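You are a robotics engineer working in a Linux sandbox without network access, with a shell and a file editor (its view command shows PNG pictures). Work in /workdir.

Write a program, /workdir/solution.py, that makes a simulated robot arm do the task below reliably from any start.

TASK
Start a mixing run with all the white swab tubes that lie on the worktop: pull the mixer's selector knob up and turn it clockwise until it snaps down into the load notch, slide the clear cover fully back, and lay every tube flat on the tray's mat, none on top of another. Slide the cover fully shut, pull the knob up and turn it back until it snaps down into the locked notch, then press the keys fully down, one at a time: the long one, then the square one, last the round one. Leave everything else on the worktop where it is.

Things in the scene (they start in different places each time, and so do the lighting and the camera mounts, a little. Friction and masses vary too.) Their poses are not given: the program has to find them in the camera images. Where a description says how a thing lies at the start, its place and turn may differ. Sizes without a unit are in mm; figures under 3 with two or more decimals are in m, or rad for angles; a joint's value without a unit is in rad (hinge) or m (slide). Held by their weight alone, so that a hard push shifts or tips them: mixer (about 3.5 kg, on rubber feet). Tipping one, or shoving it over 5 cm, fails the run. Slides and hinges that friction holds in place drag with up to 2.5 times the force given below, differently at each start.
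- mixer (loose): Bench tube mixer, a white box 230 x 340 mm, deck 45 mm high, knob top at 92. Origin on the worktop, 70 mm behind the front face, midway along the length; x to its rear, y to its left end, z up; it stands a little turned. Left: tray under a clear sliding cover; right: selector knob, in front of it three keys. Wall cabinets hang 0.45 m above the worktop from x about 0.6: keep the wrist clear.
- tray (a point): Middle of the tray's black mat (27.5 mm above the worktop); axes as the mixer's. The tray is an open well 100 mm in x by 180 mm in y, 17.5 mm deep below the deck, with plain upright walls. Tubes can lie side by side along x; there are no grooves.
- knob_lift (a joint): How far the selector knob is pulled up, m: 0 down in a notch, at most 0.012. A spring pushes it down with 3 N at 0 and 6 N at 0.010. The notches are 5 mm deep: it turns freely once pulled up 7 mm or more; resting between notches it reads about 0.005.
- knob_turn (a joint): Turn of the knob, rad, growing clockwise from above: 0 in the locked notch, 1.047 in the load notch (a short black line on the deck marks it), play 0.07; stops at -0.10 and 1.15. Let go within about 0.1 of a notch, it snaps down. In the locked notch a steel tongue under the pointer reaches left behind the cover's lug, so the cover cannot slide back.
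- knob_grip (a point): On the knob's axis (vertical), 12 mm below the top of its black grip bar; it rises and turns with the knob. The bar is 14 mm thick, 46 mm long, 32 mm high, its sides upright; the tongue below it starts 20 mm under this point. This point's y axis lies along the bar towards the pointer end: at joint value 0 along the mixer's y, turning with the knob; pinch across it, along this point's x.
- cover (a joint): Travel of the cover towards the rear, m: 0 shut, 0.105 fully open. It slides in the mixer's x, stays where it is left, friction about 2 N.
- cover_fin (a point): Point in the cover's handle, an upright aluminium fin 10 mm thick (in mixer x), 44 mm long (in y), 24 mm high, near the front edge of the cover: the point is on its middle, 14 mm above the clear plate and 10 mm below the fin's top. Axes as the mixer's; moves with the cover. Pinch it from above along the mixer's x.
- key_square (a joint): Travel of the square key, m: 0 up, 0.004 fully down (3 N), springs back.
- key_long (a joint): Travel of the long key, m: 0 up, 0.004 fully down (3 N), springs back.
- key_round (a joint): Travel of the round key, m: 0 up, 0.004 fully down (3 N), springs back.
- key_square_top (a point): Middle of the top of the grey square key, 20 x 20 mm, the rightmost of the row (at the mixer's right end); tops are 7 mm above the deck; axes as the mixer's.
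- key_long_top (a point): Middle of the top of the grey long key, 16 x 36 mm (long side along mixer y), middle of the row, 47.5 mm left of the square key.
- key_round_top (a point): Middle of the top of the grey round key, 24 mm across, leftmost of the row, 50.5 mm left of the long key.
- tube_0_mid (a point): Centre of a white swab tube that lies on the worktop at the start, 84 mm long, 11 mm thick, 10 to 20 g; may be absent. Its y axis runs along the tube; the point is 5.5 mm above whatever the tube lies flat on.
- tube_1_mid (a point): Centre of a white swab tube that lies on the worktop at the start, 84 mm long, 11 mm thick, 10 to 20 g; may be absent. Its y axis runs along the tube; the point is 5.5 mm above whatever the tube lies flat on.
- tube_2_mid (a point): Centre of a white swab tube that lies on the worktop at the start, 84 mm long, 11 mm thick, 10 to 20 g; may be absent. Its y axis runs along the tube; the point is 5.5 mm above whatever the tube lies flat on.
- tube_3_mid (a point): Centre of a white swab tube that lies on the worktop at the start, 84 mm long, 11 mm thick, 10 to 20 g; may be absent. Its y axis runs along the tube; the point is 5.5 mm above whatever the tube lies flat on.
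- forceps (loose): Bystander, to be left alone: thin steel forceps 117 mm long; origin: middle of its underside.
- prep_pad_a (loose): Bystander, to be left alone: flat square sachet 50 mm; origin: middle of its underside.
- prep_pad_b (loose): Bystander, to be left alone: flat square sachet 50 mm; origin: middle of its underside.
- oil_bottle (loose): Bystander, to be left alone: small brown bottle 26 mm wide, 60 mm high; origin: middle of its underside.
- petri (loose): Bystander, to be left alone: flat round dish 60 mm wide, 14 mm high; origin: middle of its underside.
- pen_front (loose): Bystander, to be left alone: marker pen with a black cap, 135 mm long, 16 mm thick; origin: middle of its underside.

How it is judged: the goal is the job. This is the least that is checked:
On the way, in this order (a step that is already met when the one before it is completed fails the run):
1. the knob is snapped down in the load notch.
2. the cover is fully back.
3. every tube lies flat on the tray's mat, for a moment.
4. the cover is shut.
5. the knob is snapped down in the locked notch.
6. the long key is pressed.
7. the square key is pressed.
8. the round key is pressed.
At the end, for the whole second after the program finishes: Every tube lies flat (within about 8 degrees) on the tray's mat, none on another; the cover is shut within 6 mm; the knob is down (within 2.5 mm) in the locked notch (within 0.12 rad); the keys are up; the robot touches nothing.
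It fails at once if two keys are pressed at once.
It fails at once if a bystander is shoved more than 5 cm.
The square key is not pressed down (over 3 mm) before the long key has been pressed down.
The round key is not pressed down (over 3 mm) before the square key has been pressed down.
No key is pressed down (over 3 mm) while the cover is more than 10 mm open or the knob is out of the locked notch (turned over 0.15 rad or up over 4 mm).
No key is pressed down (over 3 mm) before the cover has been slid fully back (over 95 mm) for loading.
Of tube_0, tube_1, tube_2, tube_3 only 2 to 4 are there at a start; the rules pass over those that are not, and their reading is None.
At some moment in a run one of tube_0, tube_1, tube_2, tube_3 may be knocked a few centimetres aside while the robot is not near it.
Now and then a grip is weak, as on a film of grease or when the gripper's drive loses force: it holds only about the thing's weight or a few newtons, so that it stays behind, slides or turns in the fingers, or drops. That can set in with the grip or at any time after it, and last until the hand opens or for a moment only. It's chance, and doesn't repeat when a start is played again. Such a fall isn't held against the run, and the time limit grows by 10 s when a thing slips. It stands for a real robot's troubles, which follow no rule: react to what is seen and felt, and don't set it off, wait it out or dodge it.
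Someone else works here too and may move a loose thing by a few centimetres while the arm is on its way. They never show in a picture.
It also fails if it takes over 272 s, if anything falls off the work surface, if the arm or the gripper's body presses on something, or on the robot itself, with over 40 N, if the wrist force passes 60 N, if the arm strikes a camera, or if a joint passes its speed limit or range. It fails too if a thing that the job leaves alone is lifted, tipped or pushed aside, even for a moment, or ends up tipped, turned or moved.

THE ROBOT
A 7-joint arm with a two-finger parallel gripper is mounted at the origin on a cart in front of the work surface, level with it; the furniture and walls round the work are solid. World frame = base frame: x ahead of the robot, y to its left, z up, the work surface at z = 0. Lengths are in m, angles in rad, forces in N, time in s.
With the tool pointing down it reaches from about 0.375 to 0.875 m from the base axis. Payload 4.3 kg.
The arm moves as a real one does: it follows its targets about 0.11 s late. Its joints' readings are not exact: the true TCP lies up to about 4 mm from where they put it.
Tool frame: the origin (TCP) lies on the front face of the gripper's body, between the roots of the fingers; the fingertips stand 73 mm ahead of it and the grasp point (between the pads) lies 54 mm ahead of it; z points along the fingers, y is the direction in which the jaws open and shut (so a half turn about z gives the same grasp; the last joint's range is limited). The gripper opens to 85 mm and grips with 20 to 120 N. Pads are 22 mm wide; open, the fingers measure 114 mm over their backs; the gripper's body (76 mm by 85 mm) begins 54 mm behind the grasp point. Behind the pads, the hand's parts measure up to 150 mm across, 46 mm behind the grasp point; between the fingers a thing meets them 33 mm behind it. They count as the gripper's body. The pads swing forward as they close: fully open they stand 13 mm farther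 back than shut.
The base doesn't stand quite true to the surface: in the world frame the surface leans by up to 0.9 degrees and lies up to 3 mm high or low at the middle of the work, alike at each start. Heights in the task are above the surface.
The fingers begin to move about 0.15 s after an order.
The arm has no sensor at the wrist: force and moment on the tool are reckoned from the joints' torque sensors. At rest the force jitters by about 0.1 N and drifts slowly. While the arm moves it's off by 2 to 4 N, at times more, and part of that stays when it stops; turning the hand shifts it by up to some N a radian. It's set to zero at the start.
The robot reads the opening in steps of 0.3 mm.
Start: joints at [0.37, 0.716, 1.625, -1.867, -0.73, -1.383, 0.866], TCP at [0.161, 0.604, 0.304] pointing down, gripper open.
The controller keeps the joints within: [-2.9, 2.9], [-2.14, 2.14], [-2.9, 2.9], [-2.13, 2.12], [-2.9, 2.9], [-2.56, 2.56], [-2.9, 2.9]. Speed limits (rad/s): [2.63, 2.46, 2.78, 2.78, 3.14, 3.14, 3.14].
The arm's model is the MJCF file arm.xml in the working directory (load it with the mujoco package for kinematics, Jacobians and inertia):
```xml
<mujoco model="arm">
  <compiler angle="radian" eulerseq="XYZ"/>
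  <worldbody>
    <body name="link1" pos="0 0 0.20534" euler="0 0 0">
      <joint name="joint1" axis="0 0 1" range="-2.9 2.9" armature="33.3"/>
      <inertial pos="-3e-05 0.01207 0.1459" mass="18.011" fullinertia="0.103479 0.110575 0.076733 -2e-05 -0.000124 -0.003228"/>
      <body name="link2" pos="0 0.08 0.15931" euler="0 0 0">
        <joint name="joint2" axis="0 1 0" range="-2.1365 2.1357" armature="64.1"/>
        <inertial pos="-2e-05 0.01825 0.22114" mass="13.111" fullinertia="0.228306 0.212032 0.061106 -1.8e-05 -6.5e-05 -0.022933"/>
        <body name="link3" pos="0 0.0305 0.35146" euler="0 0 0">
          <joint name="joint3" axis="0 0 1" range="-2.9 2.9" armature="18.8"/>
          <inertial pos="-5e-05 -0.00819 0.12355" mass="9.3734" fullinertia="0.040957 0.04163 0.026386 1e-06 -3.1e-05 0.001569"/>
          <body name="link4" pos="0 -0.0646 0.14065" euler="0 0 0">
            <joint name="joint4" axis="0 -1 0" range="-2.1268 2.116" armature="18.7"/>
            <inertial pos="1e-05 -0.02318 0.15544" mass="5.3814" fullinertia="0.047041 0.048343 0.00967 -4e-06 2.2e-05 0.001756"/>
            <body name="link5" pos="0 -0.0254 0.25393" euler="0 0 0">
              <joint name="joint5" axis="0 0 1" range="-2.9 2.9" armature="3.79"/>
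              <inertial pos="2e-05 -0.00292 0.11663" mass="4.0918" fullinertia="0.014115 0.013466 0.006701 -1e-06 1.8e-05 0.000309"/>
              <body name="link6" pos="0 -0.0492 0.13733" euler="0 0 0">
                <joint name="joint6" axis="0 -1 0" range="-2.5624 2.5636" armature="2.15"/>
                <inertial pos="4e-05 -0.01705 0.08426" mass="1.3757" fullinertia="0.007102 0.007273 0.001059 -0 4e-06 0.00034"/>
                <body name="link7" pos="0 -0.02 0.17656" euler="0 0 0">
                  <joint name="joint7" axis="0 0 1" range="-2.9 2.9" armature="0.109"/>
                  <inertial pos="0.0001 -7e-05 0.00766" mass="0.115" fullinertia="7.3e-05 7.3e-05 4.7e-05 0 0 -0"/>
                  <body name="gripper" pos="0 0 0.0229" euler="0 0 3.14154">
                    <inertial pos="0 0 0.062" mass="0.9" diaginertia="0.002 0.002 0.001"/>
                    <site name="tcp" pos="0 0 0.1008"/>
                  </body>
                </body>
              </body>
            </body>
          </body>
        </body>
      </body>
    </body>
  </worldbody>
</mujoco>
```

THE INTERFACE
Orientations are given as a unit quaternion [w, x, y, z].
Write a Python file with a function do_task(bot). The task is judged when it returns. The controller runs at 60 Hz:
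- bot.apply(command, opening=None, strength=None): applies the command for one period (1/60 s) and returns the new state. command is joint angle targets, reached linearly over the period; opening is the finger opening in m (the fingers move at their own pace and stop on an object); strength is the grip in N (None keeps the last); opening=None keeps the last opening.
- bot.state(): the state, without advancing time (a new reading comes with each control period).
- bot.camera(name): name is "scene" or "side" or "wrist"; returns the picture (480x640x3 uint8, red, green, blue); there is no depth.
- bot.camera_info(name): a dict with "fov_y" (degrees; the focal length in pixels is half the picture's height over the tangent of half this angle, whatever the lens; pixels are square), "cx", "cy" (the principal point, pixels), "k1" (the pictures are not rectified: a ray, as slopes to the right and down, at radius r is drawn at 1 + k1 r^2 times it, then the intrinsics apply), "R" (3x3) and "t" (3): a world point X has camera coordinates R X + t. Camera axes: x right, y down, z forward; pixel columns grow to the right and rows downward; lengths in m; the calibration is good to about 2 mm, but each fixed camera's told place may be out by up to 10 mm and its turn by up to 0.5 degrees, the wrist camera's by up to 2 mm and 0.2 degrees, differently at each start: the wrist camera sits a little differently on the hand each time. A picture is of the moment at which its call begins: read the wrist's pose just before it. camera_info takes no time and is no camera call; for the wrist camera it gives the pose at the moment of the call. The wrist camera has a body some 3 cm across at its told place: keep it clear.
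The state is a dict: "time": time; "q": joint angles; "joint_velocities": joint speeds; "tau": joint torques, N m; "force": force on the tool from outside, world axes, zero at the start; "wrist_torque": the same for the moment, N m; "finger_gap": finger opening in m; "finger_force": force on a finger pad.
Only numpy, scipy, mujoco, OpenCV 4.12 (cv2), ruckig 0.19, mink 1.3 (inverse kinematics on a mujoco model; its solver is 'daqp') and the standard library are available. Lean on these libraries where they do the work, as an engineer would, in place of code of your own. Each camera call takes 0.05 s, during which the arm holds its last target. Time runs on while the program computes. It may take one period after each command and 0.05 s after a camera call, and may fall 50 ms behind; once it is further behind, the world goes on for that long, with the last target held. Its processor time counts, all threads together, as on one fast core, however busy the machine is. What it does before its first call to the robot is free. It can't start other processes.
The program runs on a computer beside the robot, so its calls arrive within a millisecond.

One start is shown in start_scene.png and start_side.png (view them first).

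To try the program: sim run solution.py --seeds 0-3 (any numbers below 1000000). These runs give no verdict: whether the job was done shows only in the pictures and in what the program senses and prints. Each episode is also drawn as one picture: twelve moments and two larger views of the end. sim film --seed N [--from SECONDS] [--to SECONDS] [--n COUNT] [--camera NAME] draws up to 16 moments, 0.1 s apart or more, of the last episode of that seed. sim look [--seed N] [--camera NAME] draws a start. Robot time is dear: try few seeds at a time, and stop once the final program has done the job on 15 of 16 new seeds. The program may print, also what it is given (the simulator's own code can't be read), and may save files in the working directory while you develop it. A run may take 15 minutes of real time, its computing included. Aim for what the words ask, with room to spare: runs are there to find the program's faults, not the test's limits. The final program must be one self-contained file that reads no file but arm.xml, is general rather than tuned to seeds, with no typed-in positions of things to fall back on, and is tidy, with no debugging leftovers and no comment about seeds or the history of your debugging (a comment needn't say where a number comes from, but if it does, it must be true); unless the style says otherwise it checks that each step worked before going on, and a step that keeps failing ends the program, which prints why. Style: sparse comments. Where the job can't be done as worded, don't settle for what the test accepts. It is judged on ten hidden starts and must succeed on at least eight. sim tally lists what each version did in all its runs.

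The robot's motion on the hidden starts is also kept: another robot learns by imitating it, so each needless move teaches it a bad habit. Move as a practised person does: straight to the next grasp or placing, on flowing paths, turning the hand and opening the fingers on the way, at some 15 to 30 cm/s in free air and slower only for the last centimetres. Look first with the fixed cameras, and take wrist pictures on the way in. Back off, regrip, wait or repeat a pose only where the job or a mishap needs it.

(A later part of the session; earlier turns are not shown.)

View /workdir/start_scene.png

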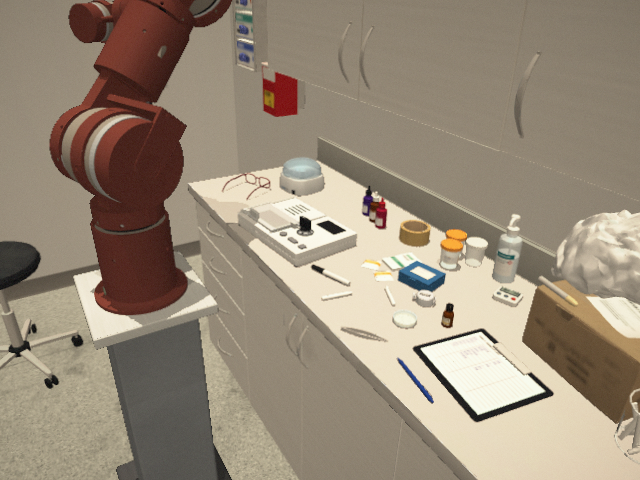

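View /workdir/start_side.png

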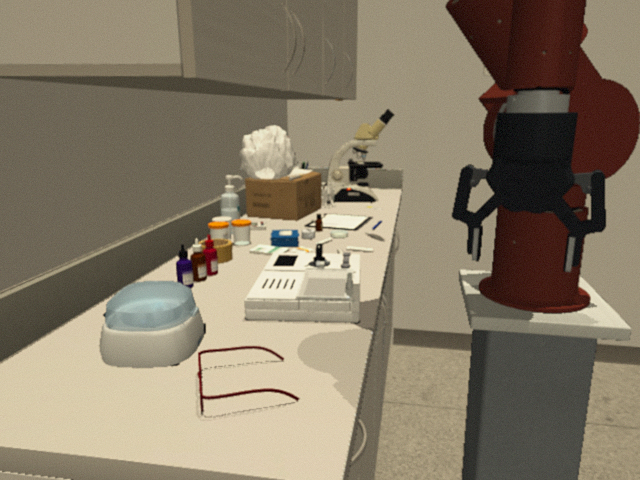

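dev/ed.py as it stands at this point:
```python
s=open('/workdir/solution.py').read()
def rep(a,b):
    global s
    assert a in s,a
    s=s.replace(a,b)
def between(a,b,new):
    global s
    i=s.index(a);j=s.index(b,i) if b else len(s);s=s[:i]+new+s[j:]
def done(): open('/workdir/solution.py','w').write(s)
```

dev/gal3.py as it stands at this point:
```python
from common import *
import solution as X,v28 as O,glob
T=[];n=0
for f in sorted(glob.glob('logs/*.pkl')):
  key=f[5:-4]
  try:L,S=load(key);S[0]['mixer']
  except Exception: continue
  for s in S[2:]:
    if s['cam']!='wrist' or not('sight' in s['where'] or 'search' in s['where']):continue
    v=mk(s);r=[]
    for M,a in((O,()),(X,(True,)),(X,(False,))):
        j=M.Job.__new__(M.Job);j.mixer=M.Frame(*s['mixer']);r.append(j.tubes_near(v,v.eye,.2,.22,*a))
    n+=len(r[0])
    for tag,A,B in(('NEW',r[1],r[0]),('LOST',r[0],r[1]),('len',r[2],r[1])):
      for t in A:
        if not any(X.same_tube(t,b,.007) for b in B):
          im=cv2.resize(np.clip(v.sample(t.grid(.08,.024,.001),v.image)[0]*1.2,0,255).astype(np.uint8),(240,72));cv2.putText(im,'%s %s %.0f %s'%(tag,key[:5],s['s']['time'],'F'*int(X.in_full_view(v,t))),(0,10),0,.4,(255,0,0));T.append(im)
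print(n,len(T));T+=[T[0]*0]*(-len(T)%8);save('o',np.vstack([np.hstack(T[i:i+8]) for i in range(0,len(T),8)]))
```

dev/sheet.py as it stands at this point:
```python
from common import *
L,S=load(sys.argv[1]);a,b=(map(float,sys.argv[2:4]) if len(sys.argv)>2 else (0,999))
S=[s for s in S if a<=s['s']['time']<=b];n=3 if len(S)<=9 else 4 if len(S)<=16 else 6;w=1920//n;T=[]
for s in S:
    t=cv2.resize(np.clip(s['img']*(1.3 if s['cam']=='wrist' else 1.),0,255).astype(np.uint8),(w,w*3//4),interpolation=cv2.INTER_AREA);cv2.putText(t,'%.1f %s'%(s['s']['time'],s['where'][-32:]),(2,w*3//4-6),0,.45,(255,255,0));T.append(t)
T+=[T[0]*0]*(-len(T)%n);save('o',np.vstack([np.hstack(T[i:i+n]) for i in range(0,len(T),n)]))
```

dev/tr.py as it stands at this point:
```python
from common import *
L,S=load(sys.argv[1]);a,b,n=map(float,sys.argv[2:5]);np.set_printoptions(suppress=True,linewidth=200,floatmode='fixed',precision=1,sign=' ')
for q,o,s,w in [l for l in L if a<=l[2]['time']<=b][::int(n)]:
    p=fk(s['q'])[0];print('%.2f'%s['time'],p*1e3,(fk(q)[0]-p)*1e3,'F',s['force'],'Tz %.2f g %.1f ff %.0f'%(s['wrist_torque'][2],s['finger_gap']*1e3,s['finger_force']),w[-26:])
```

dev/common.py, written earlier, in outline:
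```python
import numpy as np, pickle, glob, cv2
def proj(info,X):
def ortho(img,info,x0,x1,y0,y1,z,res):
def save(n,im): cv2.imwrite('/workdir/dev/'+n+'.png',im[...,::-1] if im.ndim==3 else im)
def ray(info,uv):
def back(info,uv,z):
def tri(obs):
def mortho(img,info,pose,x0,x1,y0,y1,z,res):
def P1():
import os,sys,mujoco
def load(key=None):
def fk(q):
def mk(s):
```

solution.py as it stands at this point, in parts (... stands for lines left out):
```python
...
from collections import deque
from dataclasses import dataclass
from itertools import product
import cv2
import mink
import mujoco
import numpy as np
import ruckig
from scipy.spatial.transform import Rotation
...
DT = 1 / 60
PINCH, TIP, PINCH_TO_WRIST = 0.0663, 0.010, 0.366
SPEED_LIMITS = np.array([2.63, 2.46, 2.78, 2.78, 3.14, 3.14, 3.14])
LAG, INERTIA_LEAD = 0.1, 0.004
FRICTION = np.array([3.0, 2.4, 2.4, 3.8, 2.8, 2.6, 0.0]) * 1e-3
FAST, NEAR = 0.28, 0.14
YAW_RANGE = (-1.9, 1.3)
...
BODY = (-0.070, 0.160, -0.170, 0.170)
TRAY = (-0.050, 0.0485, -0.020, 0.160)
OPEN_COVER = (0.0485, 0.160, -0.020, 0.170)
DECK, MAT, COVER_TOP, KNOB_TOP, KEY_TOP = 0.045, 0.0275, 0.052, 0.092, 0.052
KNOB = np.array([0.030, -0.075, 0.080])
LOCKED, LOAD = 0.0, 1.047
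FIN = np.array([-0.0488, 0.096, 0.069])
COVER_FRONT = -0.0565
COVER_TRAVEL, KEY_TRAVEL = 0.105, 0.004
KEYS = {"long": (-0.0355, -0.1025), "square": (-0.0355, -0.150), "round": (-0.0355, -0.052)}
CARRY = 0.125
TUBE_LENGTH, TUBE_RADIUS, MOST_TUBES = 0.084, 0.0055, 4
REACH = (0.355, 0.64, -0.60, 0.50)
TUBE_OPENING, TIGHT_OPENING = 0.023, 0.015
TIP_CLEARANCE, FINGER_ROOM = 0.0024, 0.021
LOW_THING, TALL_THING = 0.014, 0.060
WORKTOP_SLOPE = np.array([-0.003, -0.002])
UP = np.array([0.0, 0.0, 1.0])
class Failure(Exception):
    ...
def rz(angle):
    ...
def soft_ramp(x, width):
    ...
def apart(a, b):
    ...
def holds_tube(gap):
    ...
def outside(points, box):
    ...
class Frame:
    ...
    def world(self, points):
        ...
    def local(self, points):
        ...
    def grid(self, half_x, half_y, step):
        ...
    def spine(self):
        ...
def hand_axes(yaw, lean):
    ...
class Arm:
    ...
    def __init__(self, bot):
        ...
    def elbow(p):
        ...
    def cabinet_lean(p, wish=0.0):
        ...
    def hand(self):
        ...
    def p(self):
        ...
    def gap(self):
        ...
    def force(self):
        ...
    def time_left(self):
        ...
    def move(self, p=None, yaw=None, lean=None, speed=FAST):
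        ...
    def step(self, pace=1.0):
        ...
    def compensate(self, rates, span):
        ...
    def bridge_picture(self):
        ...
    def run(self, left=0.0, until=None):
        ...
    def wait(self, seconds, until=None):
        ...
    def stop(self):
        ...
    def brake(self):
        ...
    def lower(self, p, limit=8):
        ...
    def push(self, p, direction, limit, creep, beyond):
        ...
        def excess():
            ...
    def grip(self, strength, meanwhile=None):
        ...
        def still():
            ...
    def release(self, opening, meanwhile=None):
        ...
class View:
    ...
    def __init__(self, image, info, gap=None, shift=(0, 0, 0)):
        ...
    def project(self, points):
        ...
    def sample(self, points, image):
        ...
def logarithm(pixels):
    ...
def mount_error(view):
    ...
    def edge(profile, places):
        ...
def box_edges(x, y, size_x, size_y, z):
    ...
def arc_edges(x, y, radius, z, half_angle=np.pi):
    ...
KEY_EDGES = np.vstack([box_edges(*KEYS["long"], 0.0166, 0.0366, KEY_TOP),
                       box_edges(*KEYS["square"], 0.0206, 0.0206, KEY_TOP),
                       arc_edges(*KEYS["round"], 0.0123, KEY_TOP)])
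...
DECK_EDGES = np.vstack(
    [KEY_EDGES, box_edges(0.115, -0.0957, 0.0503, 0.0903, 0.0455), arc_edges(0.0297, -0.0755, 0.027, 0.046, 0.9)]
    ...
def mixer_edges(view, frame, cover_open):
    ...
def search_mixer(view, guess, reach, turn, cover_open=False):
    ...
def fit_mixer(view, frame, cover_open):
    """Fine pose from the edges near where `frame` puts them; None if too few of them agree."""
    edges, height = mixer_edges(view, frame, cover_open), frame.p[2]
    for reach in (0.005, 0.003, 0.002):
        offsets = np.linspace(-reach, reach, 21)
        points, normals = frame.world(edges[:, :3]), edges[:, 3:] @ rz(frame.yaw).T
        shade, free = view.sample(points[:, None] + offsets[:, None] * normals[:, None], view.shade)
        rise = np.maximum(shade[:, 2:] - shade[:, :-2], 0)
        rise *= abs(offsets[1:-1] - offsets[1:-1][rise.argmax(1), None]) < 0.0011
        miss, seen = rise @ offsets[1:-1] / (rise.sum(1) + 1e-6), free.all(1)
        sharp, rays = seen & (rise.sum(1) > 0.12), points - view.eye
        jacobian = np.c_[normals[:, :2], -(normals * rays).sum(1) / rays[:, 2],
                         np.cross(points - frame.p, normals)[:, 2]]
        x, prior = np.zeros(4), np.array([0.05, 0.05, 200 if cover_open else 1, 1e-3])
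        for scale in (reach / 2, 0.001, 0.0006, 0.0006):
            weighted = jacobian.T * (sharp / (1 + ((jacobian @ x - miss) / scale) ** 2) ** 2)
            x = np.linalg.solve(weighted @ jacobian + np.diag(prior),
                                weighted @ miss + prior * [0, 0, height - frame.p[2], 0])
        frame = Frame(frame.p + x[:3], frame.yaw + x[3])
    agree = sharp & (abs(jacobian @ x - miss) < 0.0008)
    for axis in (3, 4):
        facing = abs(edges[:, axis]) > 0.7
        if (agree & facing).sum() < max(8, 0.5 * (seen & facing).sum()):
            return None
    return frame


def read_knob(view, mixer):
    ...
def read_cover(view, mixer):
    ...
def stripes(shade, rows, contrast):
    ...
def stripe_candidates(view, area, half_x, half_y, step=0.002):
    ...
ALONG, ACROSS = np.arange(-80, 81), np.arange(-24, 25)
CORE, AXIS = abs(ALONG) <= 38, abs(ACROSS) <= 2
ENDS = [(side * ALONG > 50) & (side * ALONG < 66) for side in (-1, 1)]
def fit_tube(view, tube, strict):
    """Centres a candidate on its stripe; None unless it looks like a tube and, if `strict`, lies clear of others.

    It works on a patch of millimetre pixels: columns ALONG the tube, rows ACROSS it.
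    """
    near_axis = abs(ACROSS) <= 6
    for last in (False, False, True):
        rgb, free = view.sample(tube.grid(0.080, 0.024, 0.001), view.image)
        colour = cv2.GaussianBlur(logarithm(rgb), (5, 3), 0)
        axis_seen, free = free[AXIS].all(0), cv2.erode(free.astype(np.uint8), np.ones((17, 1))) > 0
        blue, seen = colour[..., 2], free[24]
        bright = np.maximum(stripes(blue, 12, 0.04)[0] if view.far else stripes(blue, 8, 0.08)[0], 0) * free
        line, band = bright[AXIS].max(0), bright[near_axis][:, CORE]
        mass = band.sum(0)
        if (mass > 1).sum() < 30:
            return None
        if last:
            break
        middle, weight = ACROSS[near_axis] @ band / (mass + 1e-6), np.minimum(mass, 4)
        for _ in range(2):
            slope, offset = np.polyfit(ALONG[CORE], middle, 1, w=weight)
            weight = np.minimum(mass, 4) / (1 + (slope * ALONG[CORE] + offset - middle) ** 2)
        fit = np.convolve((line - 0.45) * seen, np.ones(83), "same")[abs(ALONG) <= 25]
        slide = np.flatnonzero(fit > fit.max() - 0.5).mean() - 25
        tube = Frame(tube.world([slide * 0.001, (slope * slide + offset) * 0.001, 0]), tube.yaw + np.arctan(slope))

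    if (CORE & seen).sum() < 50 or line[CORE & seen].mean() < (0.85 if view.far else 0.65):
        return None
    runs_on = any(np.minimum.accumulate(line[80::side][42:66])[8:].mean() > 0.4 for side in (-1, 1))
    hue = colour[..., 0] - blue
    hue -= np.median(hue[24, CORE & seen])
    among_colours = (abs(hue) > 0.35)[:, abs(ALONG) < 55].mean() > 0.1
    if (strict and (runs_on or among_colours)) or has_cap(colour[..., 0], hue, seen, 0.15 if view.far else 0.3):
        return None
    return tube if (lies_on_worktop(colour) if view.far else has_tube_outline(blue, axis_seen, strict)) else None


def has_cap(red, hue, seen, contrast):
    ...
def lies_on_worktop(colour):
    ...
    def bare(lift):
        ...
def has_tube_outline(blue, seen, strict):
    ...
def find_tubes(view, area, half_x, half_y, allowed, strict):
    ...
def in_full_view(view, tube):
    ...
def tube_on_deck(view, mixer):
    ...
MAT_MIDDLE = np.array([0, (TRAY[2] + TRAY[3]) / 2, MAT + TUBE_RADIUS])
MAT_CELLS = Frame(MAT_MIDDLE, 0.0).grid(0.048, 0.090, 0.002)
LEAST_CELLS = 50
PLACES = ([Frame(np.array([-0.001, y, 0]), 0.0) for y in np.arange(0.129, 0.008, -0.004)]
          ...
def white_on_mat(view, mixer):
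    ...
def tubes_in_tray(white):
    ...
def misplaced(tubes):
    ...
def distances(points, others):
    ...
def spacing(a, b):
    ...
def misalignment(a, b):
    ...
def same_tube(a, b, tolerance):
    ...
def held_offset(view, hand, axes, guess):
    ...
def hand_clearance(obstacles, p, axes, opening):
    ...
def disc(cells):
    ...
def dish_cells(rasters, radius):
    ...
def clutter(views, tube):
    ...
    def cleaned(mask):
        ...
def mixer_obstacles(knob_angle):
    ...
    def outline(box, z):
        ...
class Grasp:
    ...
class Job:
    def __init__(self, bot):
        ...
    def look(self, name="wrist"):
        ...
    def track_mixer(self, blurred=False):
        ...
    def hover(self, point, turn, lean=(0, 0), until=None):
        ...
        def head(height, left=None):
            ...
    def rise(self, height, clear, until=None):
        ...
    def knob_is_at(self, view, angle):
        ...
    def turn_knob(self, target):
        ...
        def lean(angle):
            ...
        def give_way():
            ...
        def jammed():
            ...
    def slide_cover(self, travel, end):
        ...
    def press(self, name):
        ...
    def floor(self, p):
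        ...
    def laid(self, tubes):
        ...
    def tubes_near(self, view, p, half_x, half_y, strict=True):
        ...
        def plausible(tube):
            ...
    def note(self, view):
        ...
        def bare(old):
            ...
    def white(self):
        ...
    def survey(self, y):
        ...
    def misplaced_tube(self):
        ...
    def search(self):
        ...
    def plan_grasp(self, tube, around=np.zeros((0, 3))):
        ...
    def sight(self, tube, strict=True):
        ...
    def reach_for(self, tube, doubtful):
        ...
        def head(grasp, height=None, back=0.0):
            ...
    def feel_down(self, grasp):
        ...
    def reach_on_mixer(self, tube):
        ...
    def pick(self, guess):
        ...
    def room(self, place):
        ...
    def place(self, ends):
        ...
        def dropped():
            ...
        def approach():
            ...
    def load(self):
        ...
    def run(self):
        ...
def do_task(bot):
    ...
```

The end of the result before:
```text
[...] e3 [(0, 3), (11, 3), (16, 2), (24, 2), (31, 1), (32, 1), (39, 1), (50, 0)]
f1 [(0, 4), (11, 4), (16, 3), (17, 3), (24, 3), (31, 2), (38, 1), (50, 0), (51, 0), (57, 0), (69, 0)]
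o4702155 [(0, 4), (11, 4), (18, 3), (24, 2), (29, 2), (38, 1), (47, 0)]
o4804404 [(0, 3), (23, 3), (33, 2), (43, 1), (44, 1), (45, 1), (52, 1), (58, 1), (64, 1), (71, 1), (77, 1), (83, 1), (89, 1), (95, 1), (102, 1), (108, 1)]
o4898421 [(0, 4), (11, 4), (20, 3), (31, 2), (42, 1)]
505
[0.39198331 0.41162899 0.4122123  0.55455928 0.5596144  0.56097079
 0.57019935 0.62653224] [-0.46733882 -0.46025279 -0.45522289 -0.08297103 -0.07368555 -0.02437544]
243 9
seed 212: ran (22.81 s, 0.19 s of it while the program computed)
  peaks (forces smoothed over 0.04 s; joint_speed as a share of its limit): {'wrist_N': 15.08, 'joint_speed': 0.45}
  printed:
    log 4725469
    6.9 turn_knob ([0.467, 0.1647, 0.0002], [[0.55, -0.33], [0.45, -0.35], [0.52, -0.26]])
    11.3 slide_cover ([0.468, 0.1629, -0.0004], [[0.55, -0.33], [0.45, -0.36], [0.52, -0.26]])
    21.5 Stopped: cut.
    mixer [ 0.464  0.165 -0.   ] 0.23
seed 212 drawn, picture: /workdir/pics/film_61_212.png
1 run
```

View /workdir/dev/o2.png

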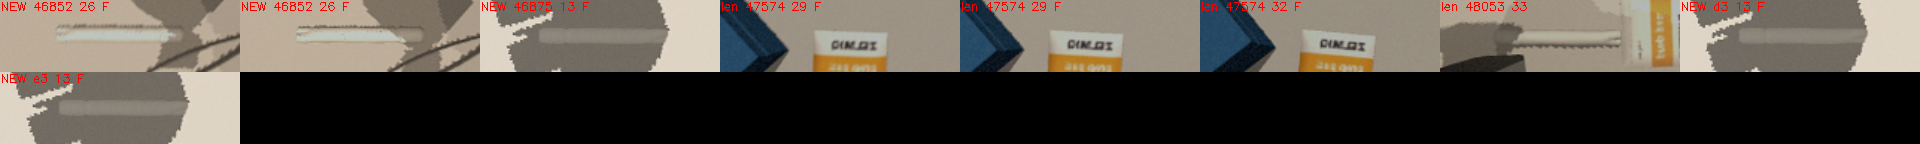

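```bash
cd /workdir/dev && cat > e18.py <<'EOF'
from ed import *
rep("< (0.85 if view.far else 0.65):","< (0.65 if strict and not view.far else 0.85):")
done()
EOF
python e18.py; python gal3.py; python sheet.py 4725469 11 22; python tr.py 4725469 14 21.5 15
```

View /workdir/dev/o.png

```text
245 6
14.01 [ 519.3 -266.2  105.1] [  5.6   4.5 -12.7] F [-0.9 -1.2  2.6] Tz 0.09 g 41.9 ff 0 load/pick/reach_for
14.31 [ 524.2 -259.1   62.2] [  0.2  -0.9 -11.7] F [ 1.1 -1.4  2.0] Tz 0.21 g 31.2 ff 0 load/pick/reach_for/lower
14.56 [ 523.3 -256.3   29.7] [ 1.2 -1.1 -7.1] F [-1.5 -0.5  1.2] Tz 0.00 g 22.9 ff 0 load/pick/reach_for/lower
14.81 [ 523.9 -257.6   13.6] [ 0.1  1.1 -1.2] F [-0.7 -0.0  0.2] Tz -0.06 g 22.9 ff 0 load/pick/grip/wait
15.06 [ 523.7 -258.1   13.0] [-0.2  2.0 -0.7] F [-1.2  0.9 13.0] Tz -0.07 g 10.0 ff 24 load/pick/grip/wait
15.31 [ 524.7 -258.5   16.4] [-1.6  0.9  5.6] F [-1.1  0.5 -1.6] Tz -0.14 g 10.0 ff 22 load/place/rise
15.56 [ 524.1 -254.9   39.2] [-1.3 -0.1 18.9] F [ 1.2 -0.7 -2.7] Tz 0.08 g 10.0 ff 22 load/place/approach/hover
15.81 [ 523.4 -240.9   88.9] [-3.8 13.2 14.7] F [ 1.0 -0.0 -2.4] Tz -0.03 g 10.0 ff 22 load/place/approach/hover
16.06 [ 514.7 -199.7  123.5] [-3.9 29.3  0.2] F [ 1.1 -3.7 -0.5] Tz 0.40 g 10.0 ff 22 load/place/approach/hover
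16.31 [ 502.0 -128.5  125.7] [-2.6 28.9 -3.7] F [-1.1 -1.3 -0.7] Tz 0.14 g 10.0 ff 22 load/place/approach/hover
16.56 [490.3 -57.5 123.6] [-2.5 26.9 -1.5] F [ 0.4 -1.9 -1.0] Tz 0.24 g 10.0 ff 22 load/place/approach/hover
16.81 [ 479.4   10.8  123.7] [-3.4 27.4 -1.0] F [ 1.0 -1.4 -1.1] Tz 0.17 g 10.0 ff 22 load/place/approach/hover
17.06 [ 467.1   79.5  123.8] [-2.6 29.2 -0.4] F [ 1.4 -1.9 -0.6] Tz 0.23 g 10.0 ff 22 load/place/approach/hover
17.36 [ 452.6  162.0  124.6] [-1.6 30.5  0.8] F [ 1.7 -3.7 -0.0] Tz 0.38 g 10.0 ff 22 /place/approach/hover/head
17.61 [ 441.7  230.4  125.0] [-1.0 24.1  0.4] F [-0.2 -1.9 -0.9] Tz 0.27 g 10.0 ff 22 /place/approach/hover/head
17.91 [ 432.7  281.9  125.3] [ 1.7  4.9  3.5] F [ 0.3 -3.0 -0.9] Tz 0.38 g 10.0 ff 22 /place/approach/hover/head
18.16 [ 431.8  287.4  136.3] [ 1.7  0.4  8.1] F [ 1.3 -1.8 -1.6] Tz 0.18 g 10.0 ff 22 /place/approach/hover/head
18.41 [ 433.8  287.9  153.8] [-0.8 -1.0  0.7] F [ 0.7  0.7 -1.0] Tz -0.08 g 10.0 ff 22 /place/approach/hover/head
18.71 [ 432.9  287.2  153.3] [-1.3 -1.3 -7.2] F [ 0.5 -0.4 -0.5] Tz 0.04 g 10.0 ff 22 /place/approach/hover/head
19.01 [ 432.7  287.1  133.9] [ 0.1  1.6 -3.3] F [ 0.9 -1.6  1.4] Tz 0.12 g 10.0 ff 22 /place/approach/hover/head
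19.26 [ 431.2  289.6  132.6] [  3.6   1.2  14.3] F [ 0.8 -1.7 -2.4] Tz 0.17 g 10.0 ff 22 /place/approach/hover/head
19.51 [ 434.6  290.8  166.3] [-1.1 -0.1  8.7] F [-0.8 -1.5 -1.2] Tz 0.20 g 10.0 ff 22 /place/approach/hover/head
19.76 [ 433.9  290.2  184.7] [-1.4 -0.2 -0.4] F [ 0.2 -2.0 -1.4] Tz 0.19 g 10.0 ff 22 /place/approach/hover/head
20.06 [ 432.9  289.3  181.7] [-1.8 -0.2 -7.7] F [ 1.3 -2.0 -0.1] Tz 0.15 g 10.0 ff 22 /place/approach/hover/head
20.31 [ 433.7  290.0  160.8] [ -1.8  -0.7 -12.9] F [ 2.1 -0.6  0.8] Tz 0.01 g 10.0 ff 22 /place/approach/hover/head
20.61 [ 430.9  288.2  128.8] [ 4.5  3.0  7.2] F [-1.2 -1.3 -1.4] Tz 0.25 g 10.0 ff 22 /place/approach/hover/head
20.86 [ 431.4  289.2  146.3] [  3.9   1.4  19.2] F [-0.1 -2.5 -4.4] Tz 0.24 g 10.0 ff 22 /place/approach/hover/head
21.11 [ 434.9  291.5  191.7] [-0.6 -1.5 10.4] F [ 0.1 -1.9 -1.3] Tz 0.18 g 10.0 ff 22 /place/approach/hover/head
21.36 [ 433.1  289.9  213.4] [-0.5 -0.4  0.8] F [ 1.1 -3.0 -2.6] Tz 0.29 g 10.0 ff 22 /place/approach/hover/head
```

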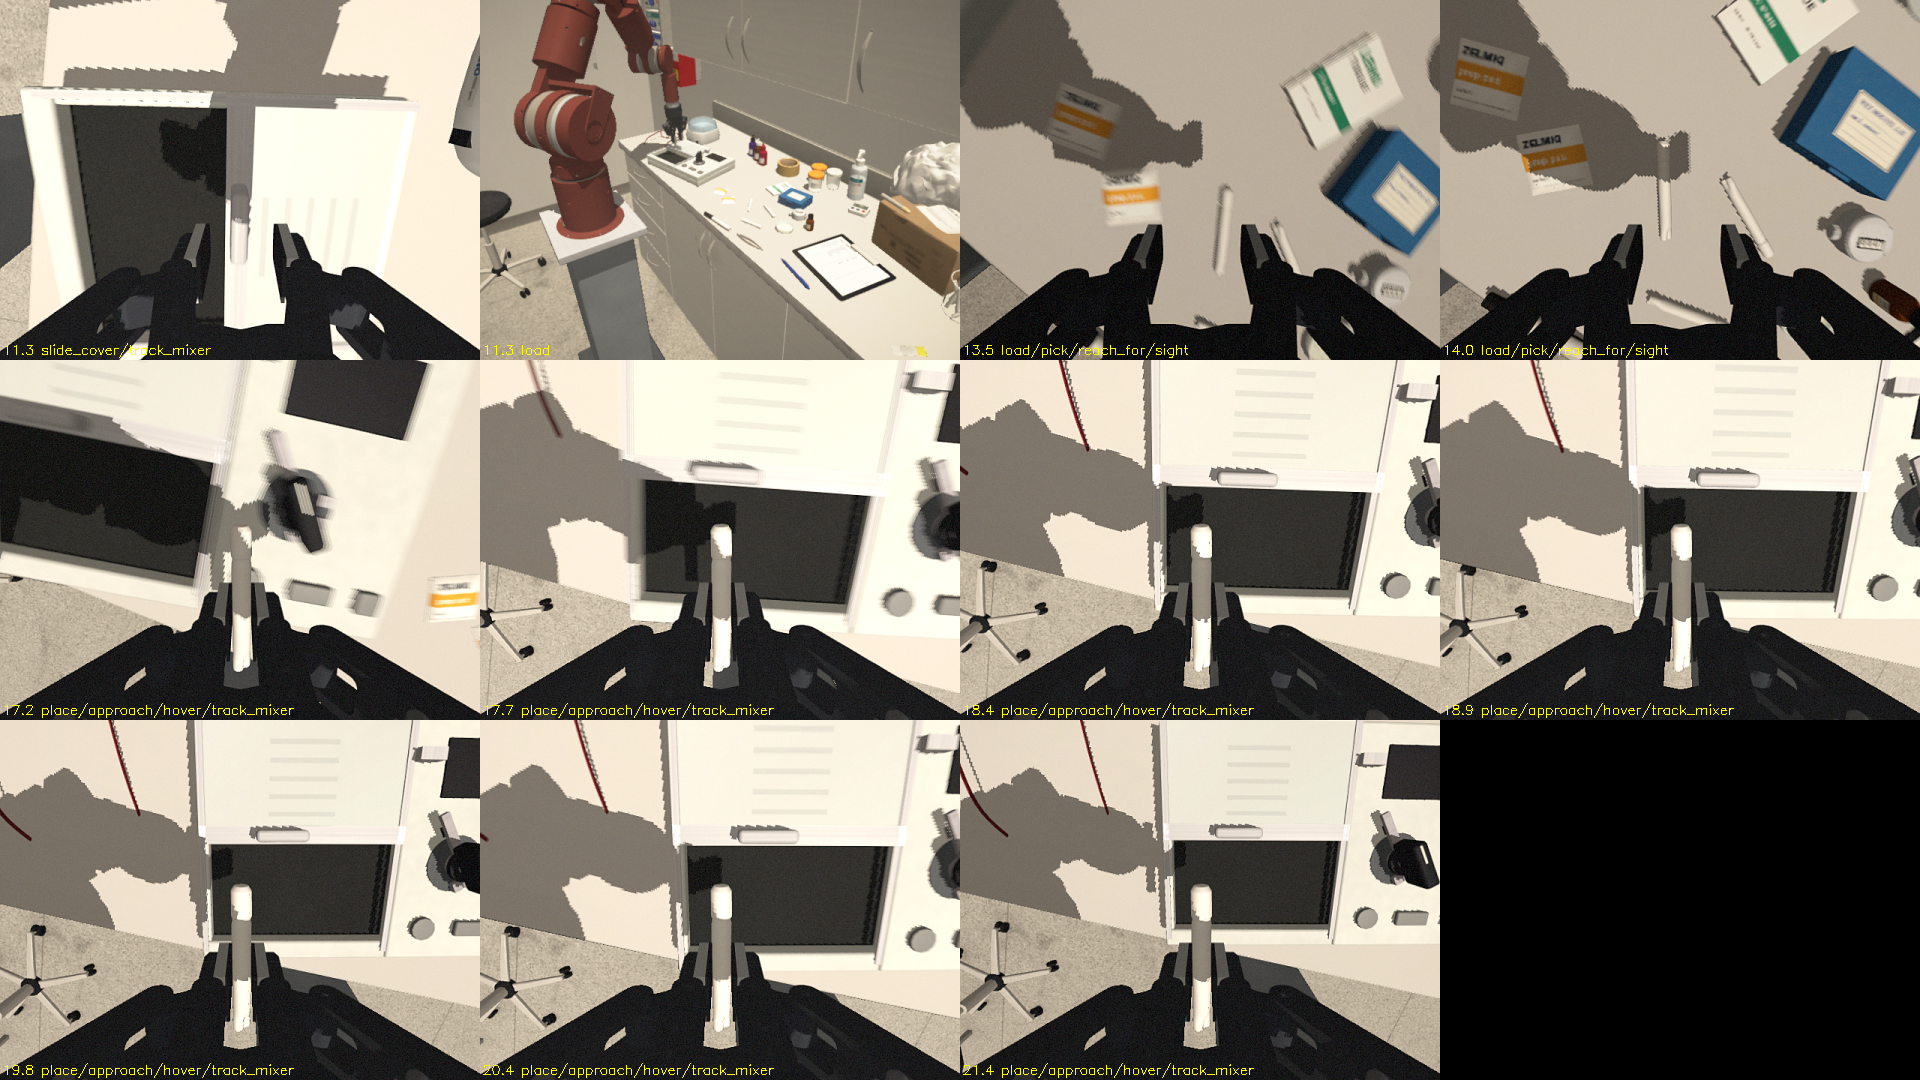

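```bash
cd /workdir/dev && cat > fs.py <<'EOF'
from common import *
import solution as X,glob
def tr(v,f,o):
    out={}
    def t(fr,e,a):
        if fr.f_code.co_name=='fit_mixer':
            def l(fr,e,a):
                if e=='return':out.update(fr.f_locals)
                return l
            return l
    sys.settrace(t);r=X.fit_mixer(v,f,o);sys.settrace(None);return r,out
rng=np.random.default_rng(0);G=[];B=[]
for f in sorted(glob.glob('logs/4*.pkl')):
  key=f[5:-4];L,S=load(key);row=[]
  for s,n in zip(S,S[1:]+[None]):
    if s['cam']!='wrist' or 'track_mixer' not in s['where']:continue
    v=mk(s);m=X.Frame(*(n or s)['mixer']);r,o=tr(v,m,s['open'])
    fr=lambda o:[((o['agree']&(abs(o['edges'][:,a])>.7)).sum(),(o['seen']&(abs(o['edges'][:,a])>.7)).sum()) for a in(3,4)]
    q=min(a/max(b,1) for a,b in fr(o));G.append(q)
    if r is None or q<.6 or X.apart(r.p,m.p)>.002: row.append('%.1f%s%s:%s %s'%(s['s']['time'],'o'*int(s['open']),'b'*int(n is not None and n['where']==s['where']),'/'.join('%d|%d'%x for x in fr(o)),'X' if r is None else '%.1f'%(1e3*X.apart(r.p,m.p))))
    a=rng.uniform(0,6.3);d=rng.uniform(.008,.03)*np.array([np.cos(a),np.sin(a),0]);r2,o=tr(v,X.Frame(m.p+d,m.yaw),s['open'])
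    if r and r2 and X.apart(r2.p,r.p)>.003:B.append((key,round(s['s']['time']),s['open'],(r2.p-r.p).round(3)[:2].tolist()))
  print(key,*row,sep='  ')
print(len(G),np.percentile(G,[1,5,10,50]).round(2),'false fits',len(B),B)
EOF
python fs.py
```

```text
4685251  2.4b:92|120/15|30 0.2  20.7ob:149|175/18|71 X  21.2o:114|135/33|66 0.0
4687590  38.1o:132|164/40|69 0.0  40.0o:96|112/34|59 0.0
4702155
4716988
4725469  2.9:61|125/25|37 X  8.0:88|120/15|30 0.4  11.3o:23|91/25|43 X  17.2ob:72|132/12|50 X  17.7ob:52|140/38|75 X  18.4ob:89|161/51|79 0.0  18.9ob:71|151/49|67 X  19.8ob:90|186/63|81 X  20.4ob:50|158/42|71 X
4749319  3.0:123|126/18|37 X  16.0ob:131|157/27|60 X  16.6ob:115|137/31|72 X  25.1ob:120|141/16|36 X  25.6ob:135|163/23|74 X  34.4ob:75|97/23|40 0.0  34.9ob:145|173/20|85 X  38.9ob:137|164/37|67 0.2  51.0b:46|54/17|30 0.1  53.5b:34|40/12|25 X
4757494  7.9:120|120/15|30 0.1  16.8ob:162|176/24|73 X  17.3o:113|140/38|73 0.0  24.5ob:89|99/17|33 0.0
4760730  25.8o:130|158/44|74 0.0  27.7o:92|108/30|56 0.0
4775157  2.5b:119|120/15|30 0.2  17.4ob:147|157/20|75 X  17.9o:105|136/36|68 0.0  25.6ob:126|150/21|75 X  26.1ob:140|167/31|76 X  35.0:72|91/27|46 0.1  44.4:34|40/14|25 1.6
4790053
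4804404
4805386  2.3b:69|126/26|34 0.7  11.0o:36|91/40|43 X  16.7ob:100|130/36|62 0.0  17.2ob:133|151/31|80 X  26.0ob:124|155/26|52 0.0  26.6ob:151|178/36|86 X  35.8ob:80|113/14|42 X  36.3ob:141|176/39|89 X  40.2ob:104|167/32|67 X  54.7:34|40/16|23 2.3
4819787
4844018
4857926
4866846
4871453
4898421  37.7o:80|88/27|47 0.0
4963623
379 [0.26 0.47 0.56 0.85] false fits 23 [('4685251', 3, False, [0.013, 0.003]), ('4702155', 49, np.True_, [-0.015, -0.001]), ('4757494', 19, np.True_, [-0.015, -0.001]), ('4757494', 38, np.True_, [-0.03, -0.002]), ('4775157', 8, False, [-0.03, -0.003]), ('4775157', 11, np.True_, [0.015, 0.001]), ('4804404', 8, False, [-0.015, -0.001]), ('4804404', 18, np.True_, [0.014, 0.011]), ('4804404', 23, np.True_, [-0.015, -0.001]), ('4804404', 24, np.True_, [0.015, 0.001]), ('4804404', 26, np.True_, [0.015, 0.001]), ('4804404', 43, np.True_, [-0.015, 0.009]), ('4805386', 37, np.True_, [-0.015, -0.001]), ('4819787', 2, False, [-0.03, -0.003]), ('4819787', 19, np.True_, [-0.015, -0.002]), ('4819787', 26, np.True_, [-0.015, -0.002]), ('4844018', 17, np.True_, [-0.015, -0.001]), ('4857926', 17, np.True_, [-0.015, -0.003]), ('4866846', 49, np.True_, [0.015, 0.002]), ('4871453', 16, np.True_, [0.014, 0.004]), ('4871453', 19, np.True_, [-0.014, -0.003]), ('4963623', 3, False, [-0.015, -0.002]), ('4963623', 28, np.True_, [0.029, 0.006])]
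```

```bash
cd /workdir/dev && cat > fs2.py <<'EOF'
from common import *
import glob,types
src=open('/workdir/solution.py').read();import solution as X
D=[]
for f in sorted(glob.glob('logs/4*.pkl')):
  key=f[5:-4];L,S=load(key)
  for s,n in zip(S,S[1:]+[None]):
    if s['cam']=='wrist' and 'track_mixer' in s['where']: D.append((key,s,mk(s),X.Frame(*(n or s)['mixer'])))
def test(name,*reps):
    t=src
    for a,b in reps: assert a in t,a;t=t.replace(a,b)
    M=types.ModuleType('M');sys.modules['M']=M;exec(t,M.__dict__);rng=np.random.default_rng(0);fail=[];bad=0;far=[];noise=[]
    for key,s,v,m in D:
        r=M.fit_mixer(v,m,s['open'])
        if not r: fail.append('%s@%.0f'%(key[:4],s['s']['time']));continue
        if X.apart(r.p,m.p)>.003:far.append((key[:4],round(s['s']['time'],1),(1e3*(r.p-m.p)).round(1).tolist()))
        r1=M.fit_mixer(v,X.Frame(m.p+np.r_[rng.normal(0,.0015,2),0],m.yaw),s['open']);noise.append(X.apart(r.p,r1.p) if r1 else .003)
        for _ in range(3):
            a=rng.uniform(0,6.3);g=X.Frame(m.p+rng.uniform(.008,.03)*np.array([np.cos(a),np.sin(a),0]),m.yaw);r2=M.fit_mixer(v,g,s['open'])
            bad+=bool(r2 and X.apart(r2.p,g.p)<.003)
    print(name,'fail',len(fail),fail if len(fail)<16 else '','bad',bad,'noise',np.percentile(noise,[90,99]).round(4),far)
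A=('rise.sum(1) > 0.12','rise.sum(1) > 0.05');B=('miss) < 0.0008','miss) < 0.0012');C=('None]) < 0.0011','None]) < 0.0016')
test('base');test('A',A);test('AB',A,B);test('ABC',A,B,C)
EOF
python fs2.py
```

```text
base fail 25  bad 22 noise [0.    0.003] []
A fail 13 ['4685@21', '4725@3', '4725@17', '4749@3', '4749@16', '4749@17', '4749@26', '4749@35', '4749@54', '4757@17', '4775@17', '4775@26', '4805@36'] bad 37 noise [0.    0.003] [('4725', 11.3, [-2.9, 2.3, 0.0]), ('4725', 17.7, [-3.3, 2.4, -0.0])]
AB fail 1 ['4805@36'] bad 57 noise [0.    0.003] [('4725', 11.3, [-2.9, 2.3, 0.0]), ('4725', 17.2, [-2.3, 1.9, 0.0]), ('4725', 17.7, [-3.3, 2.4, -0.0])]
ABC fail 0 [] bad 107 noise [0.    0.003] [('4725', 11.3, [-2.9, 2.3, 0.0]), ('4725', 17.2, [-2.8, 4.2, -0.0]), ('4725', 17.7, [-3.3, 2.5, -0.0])]
```

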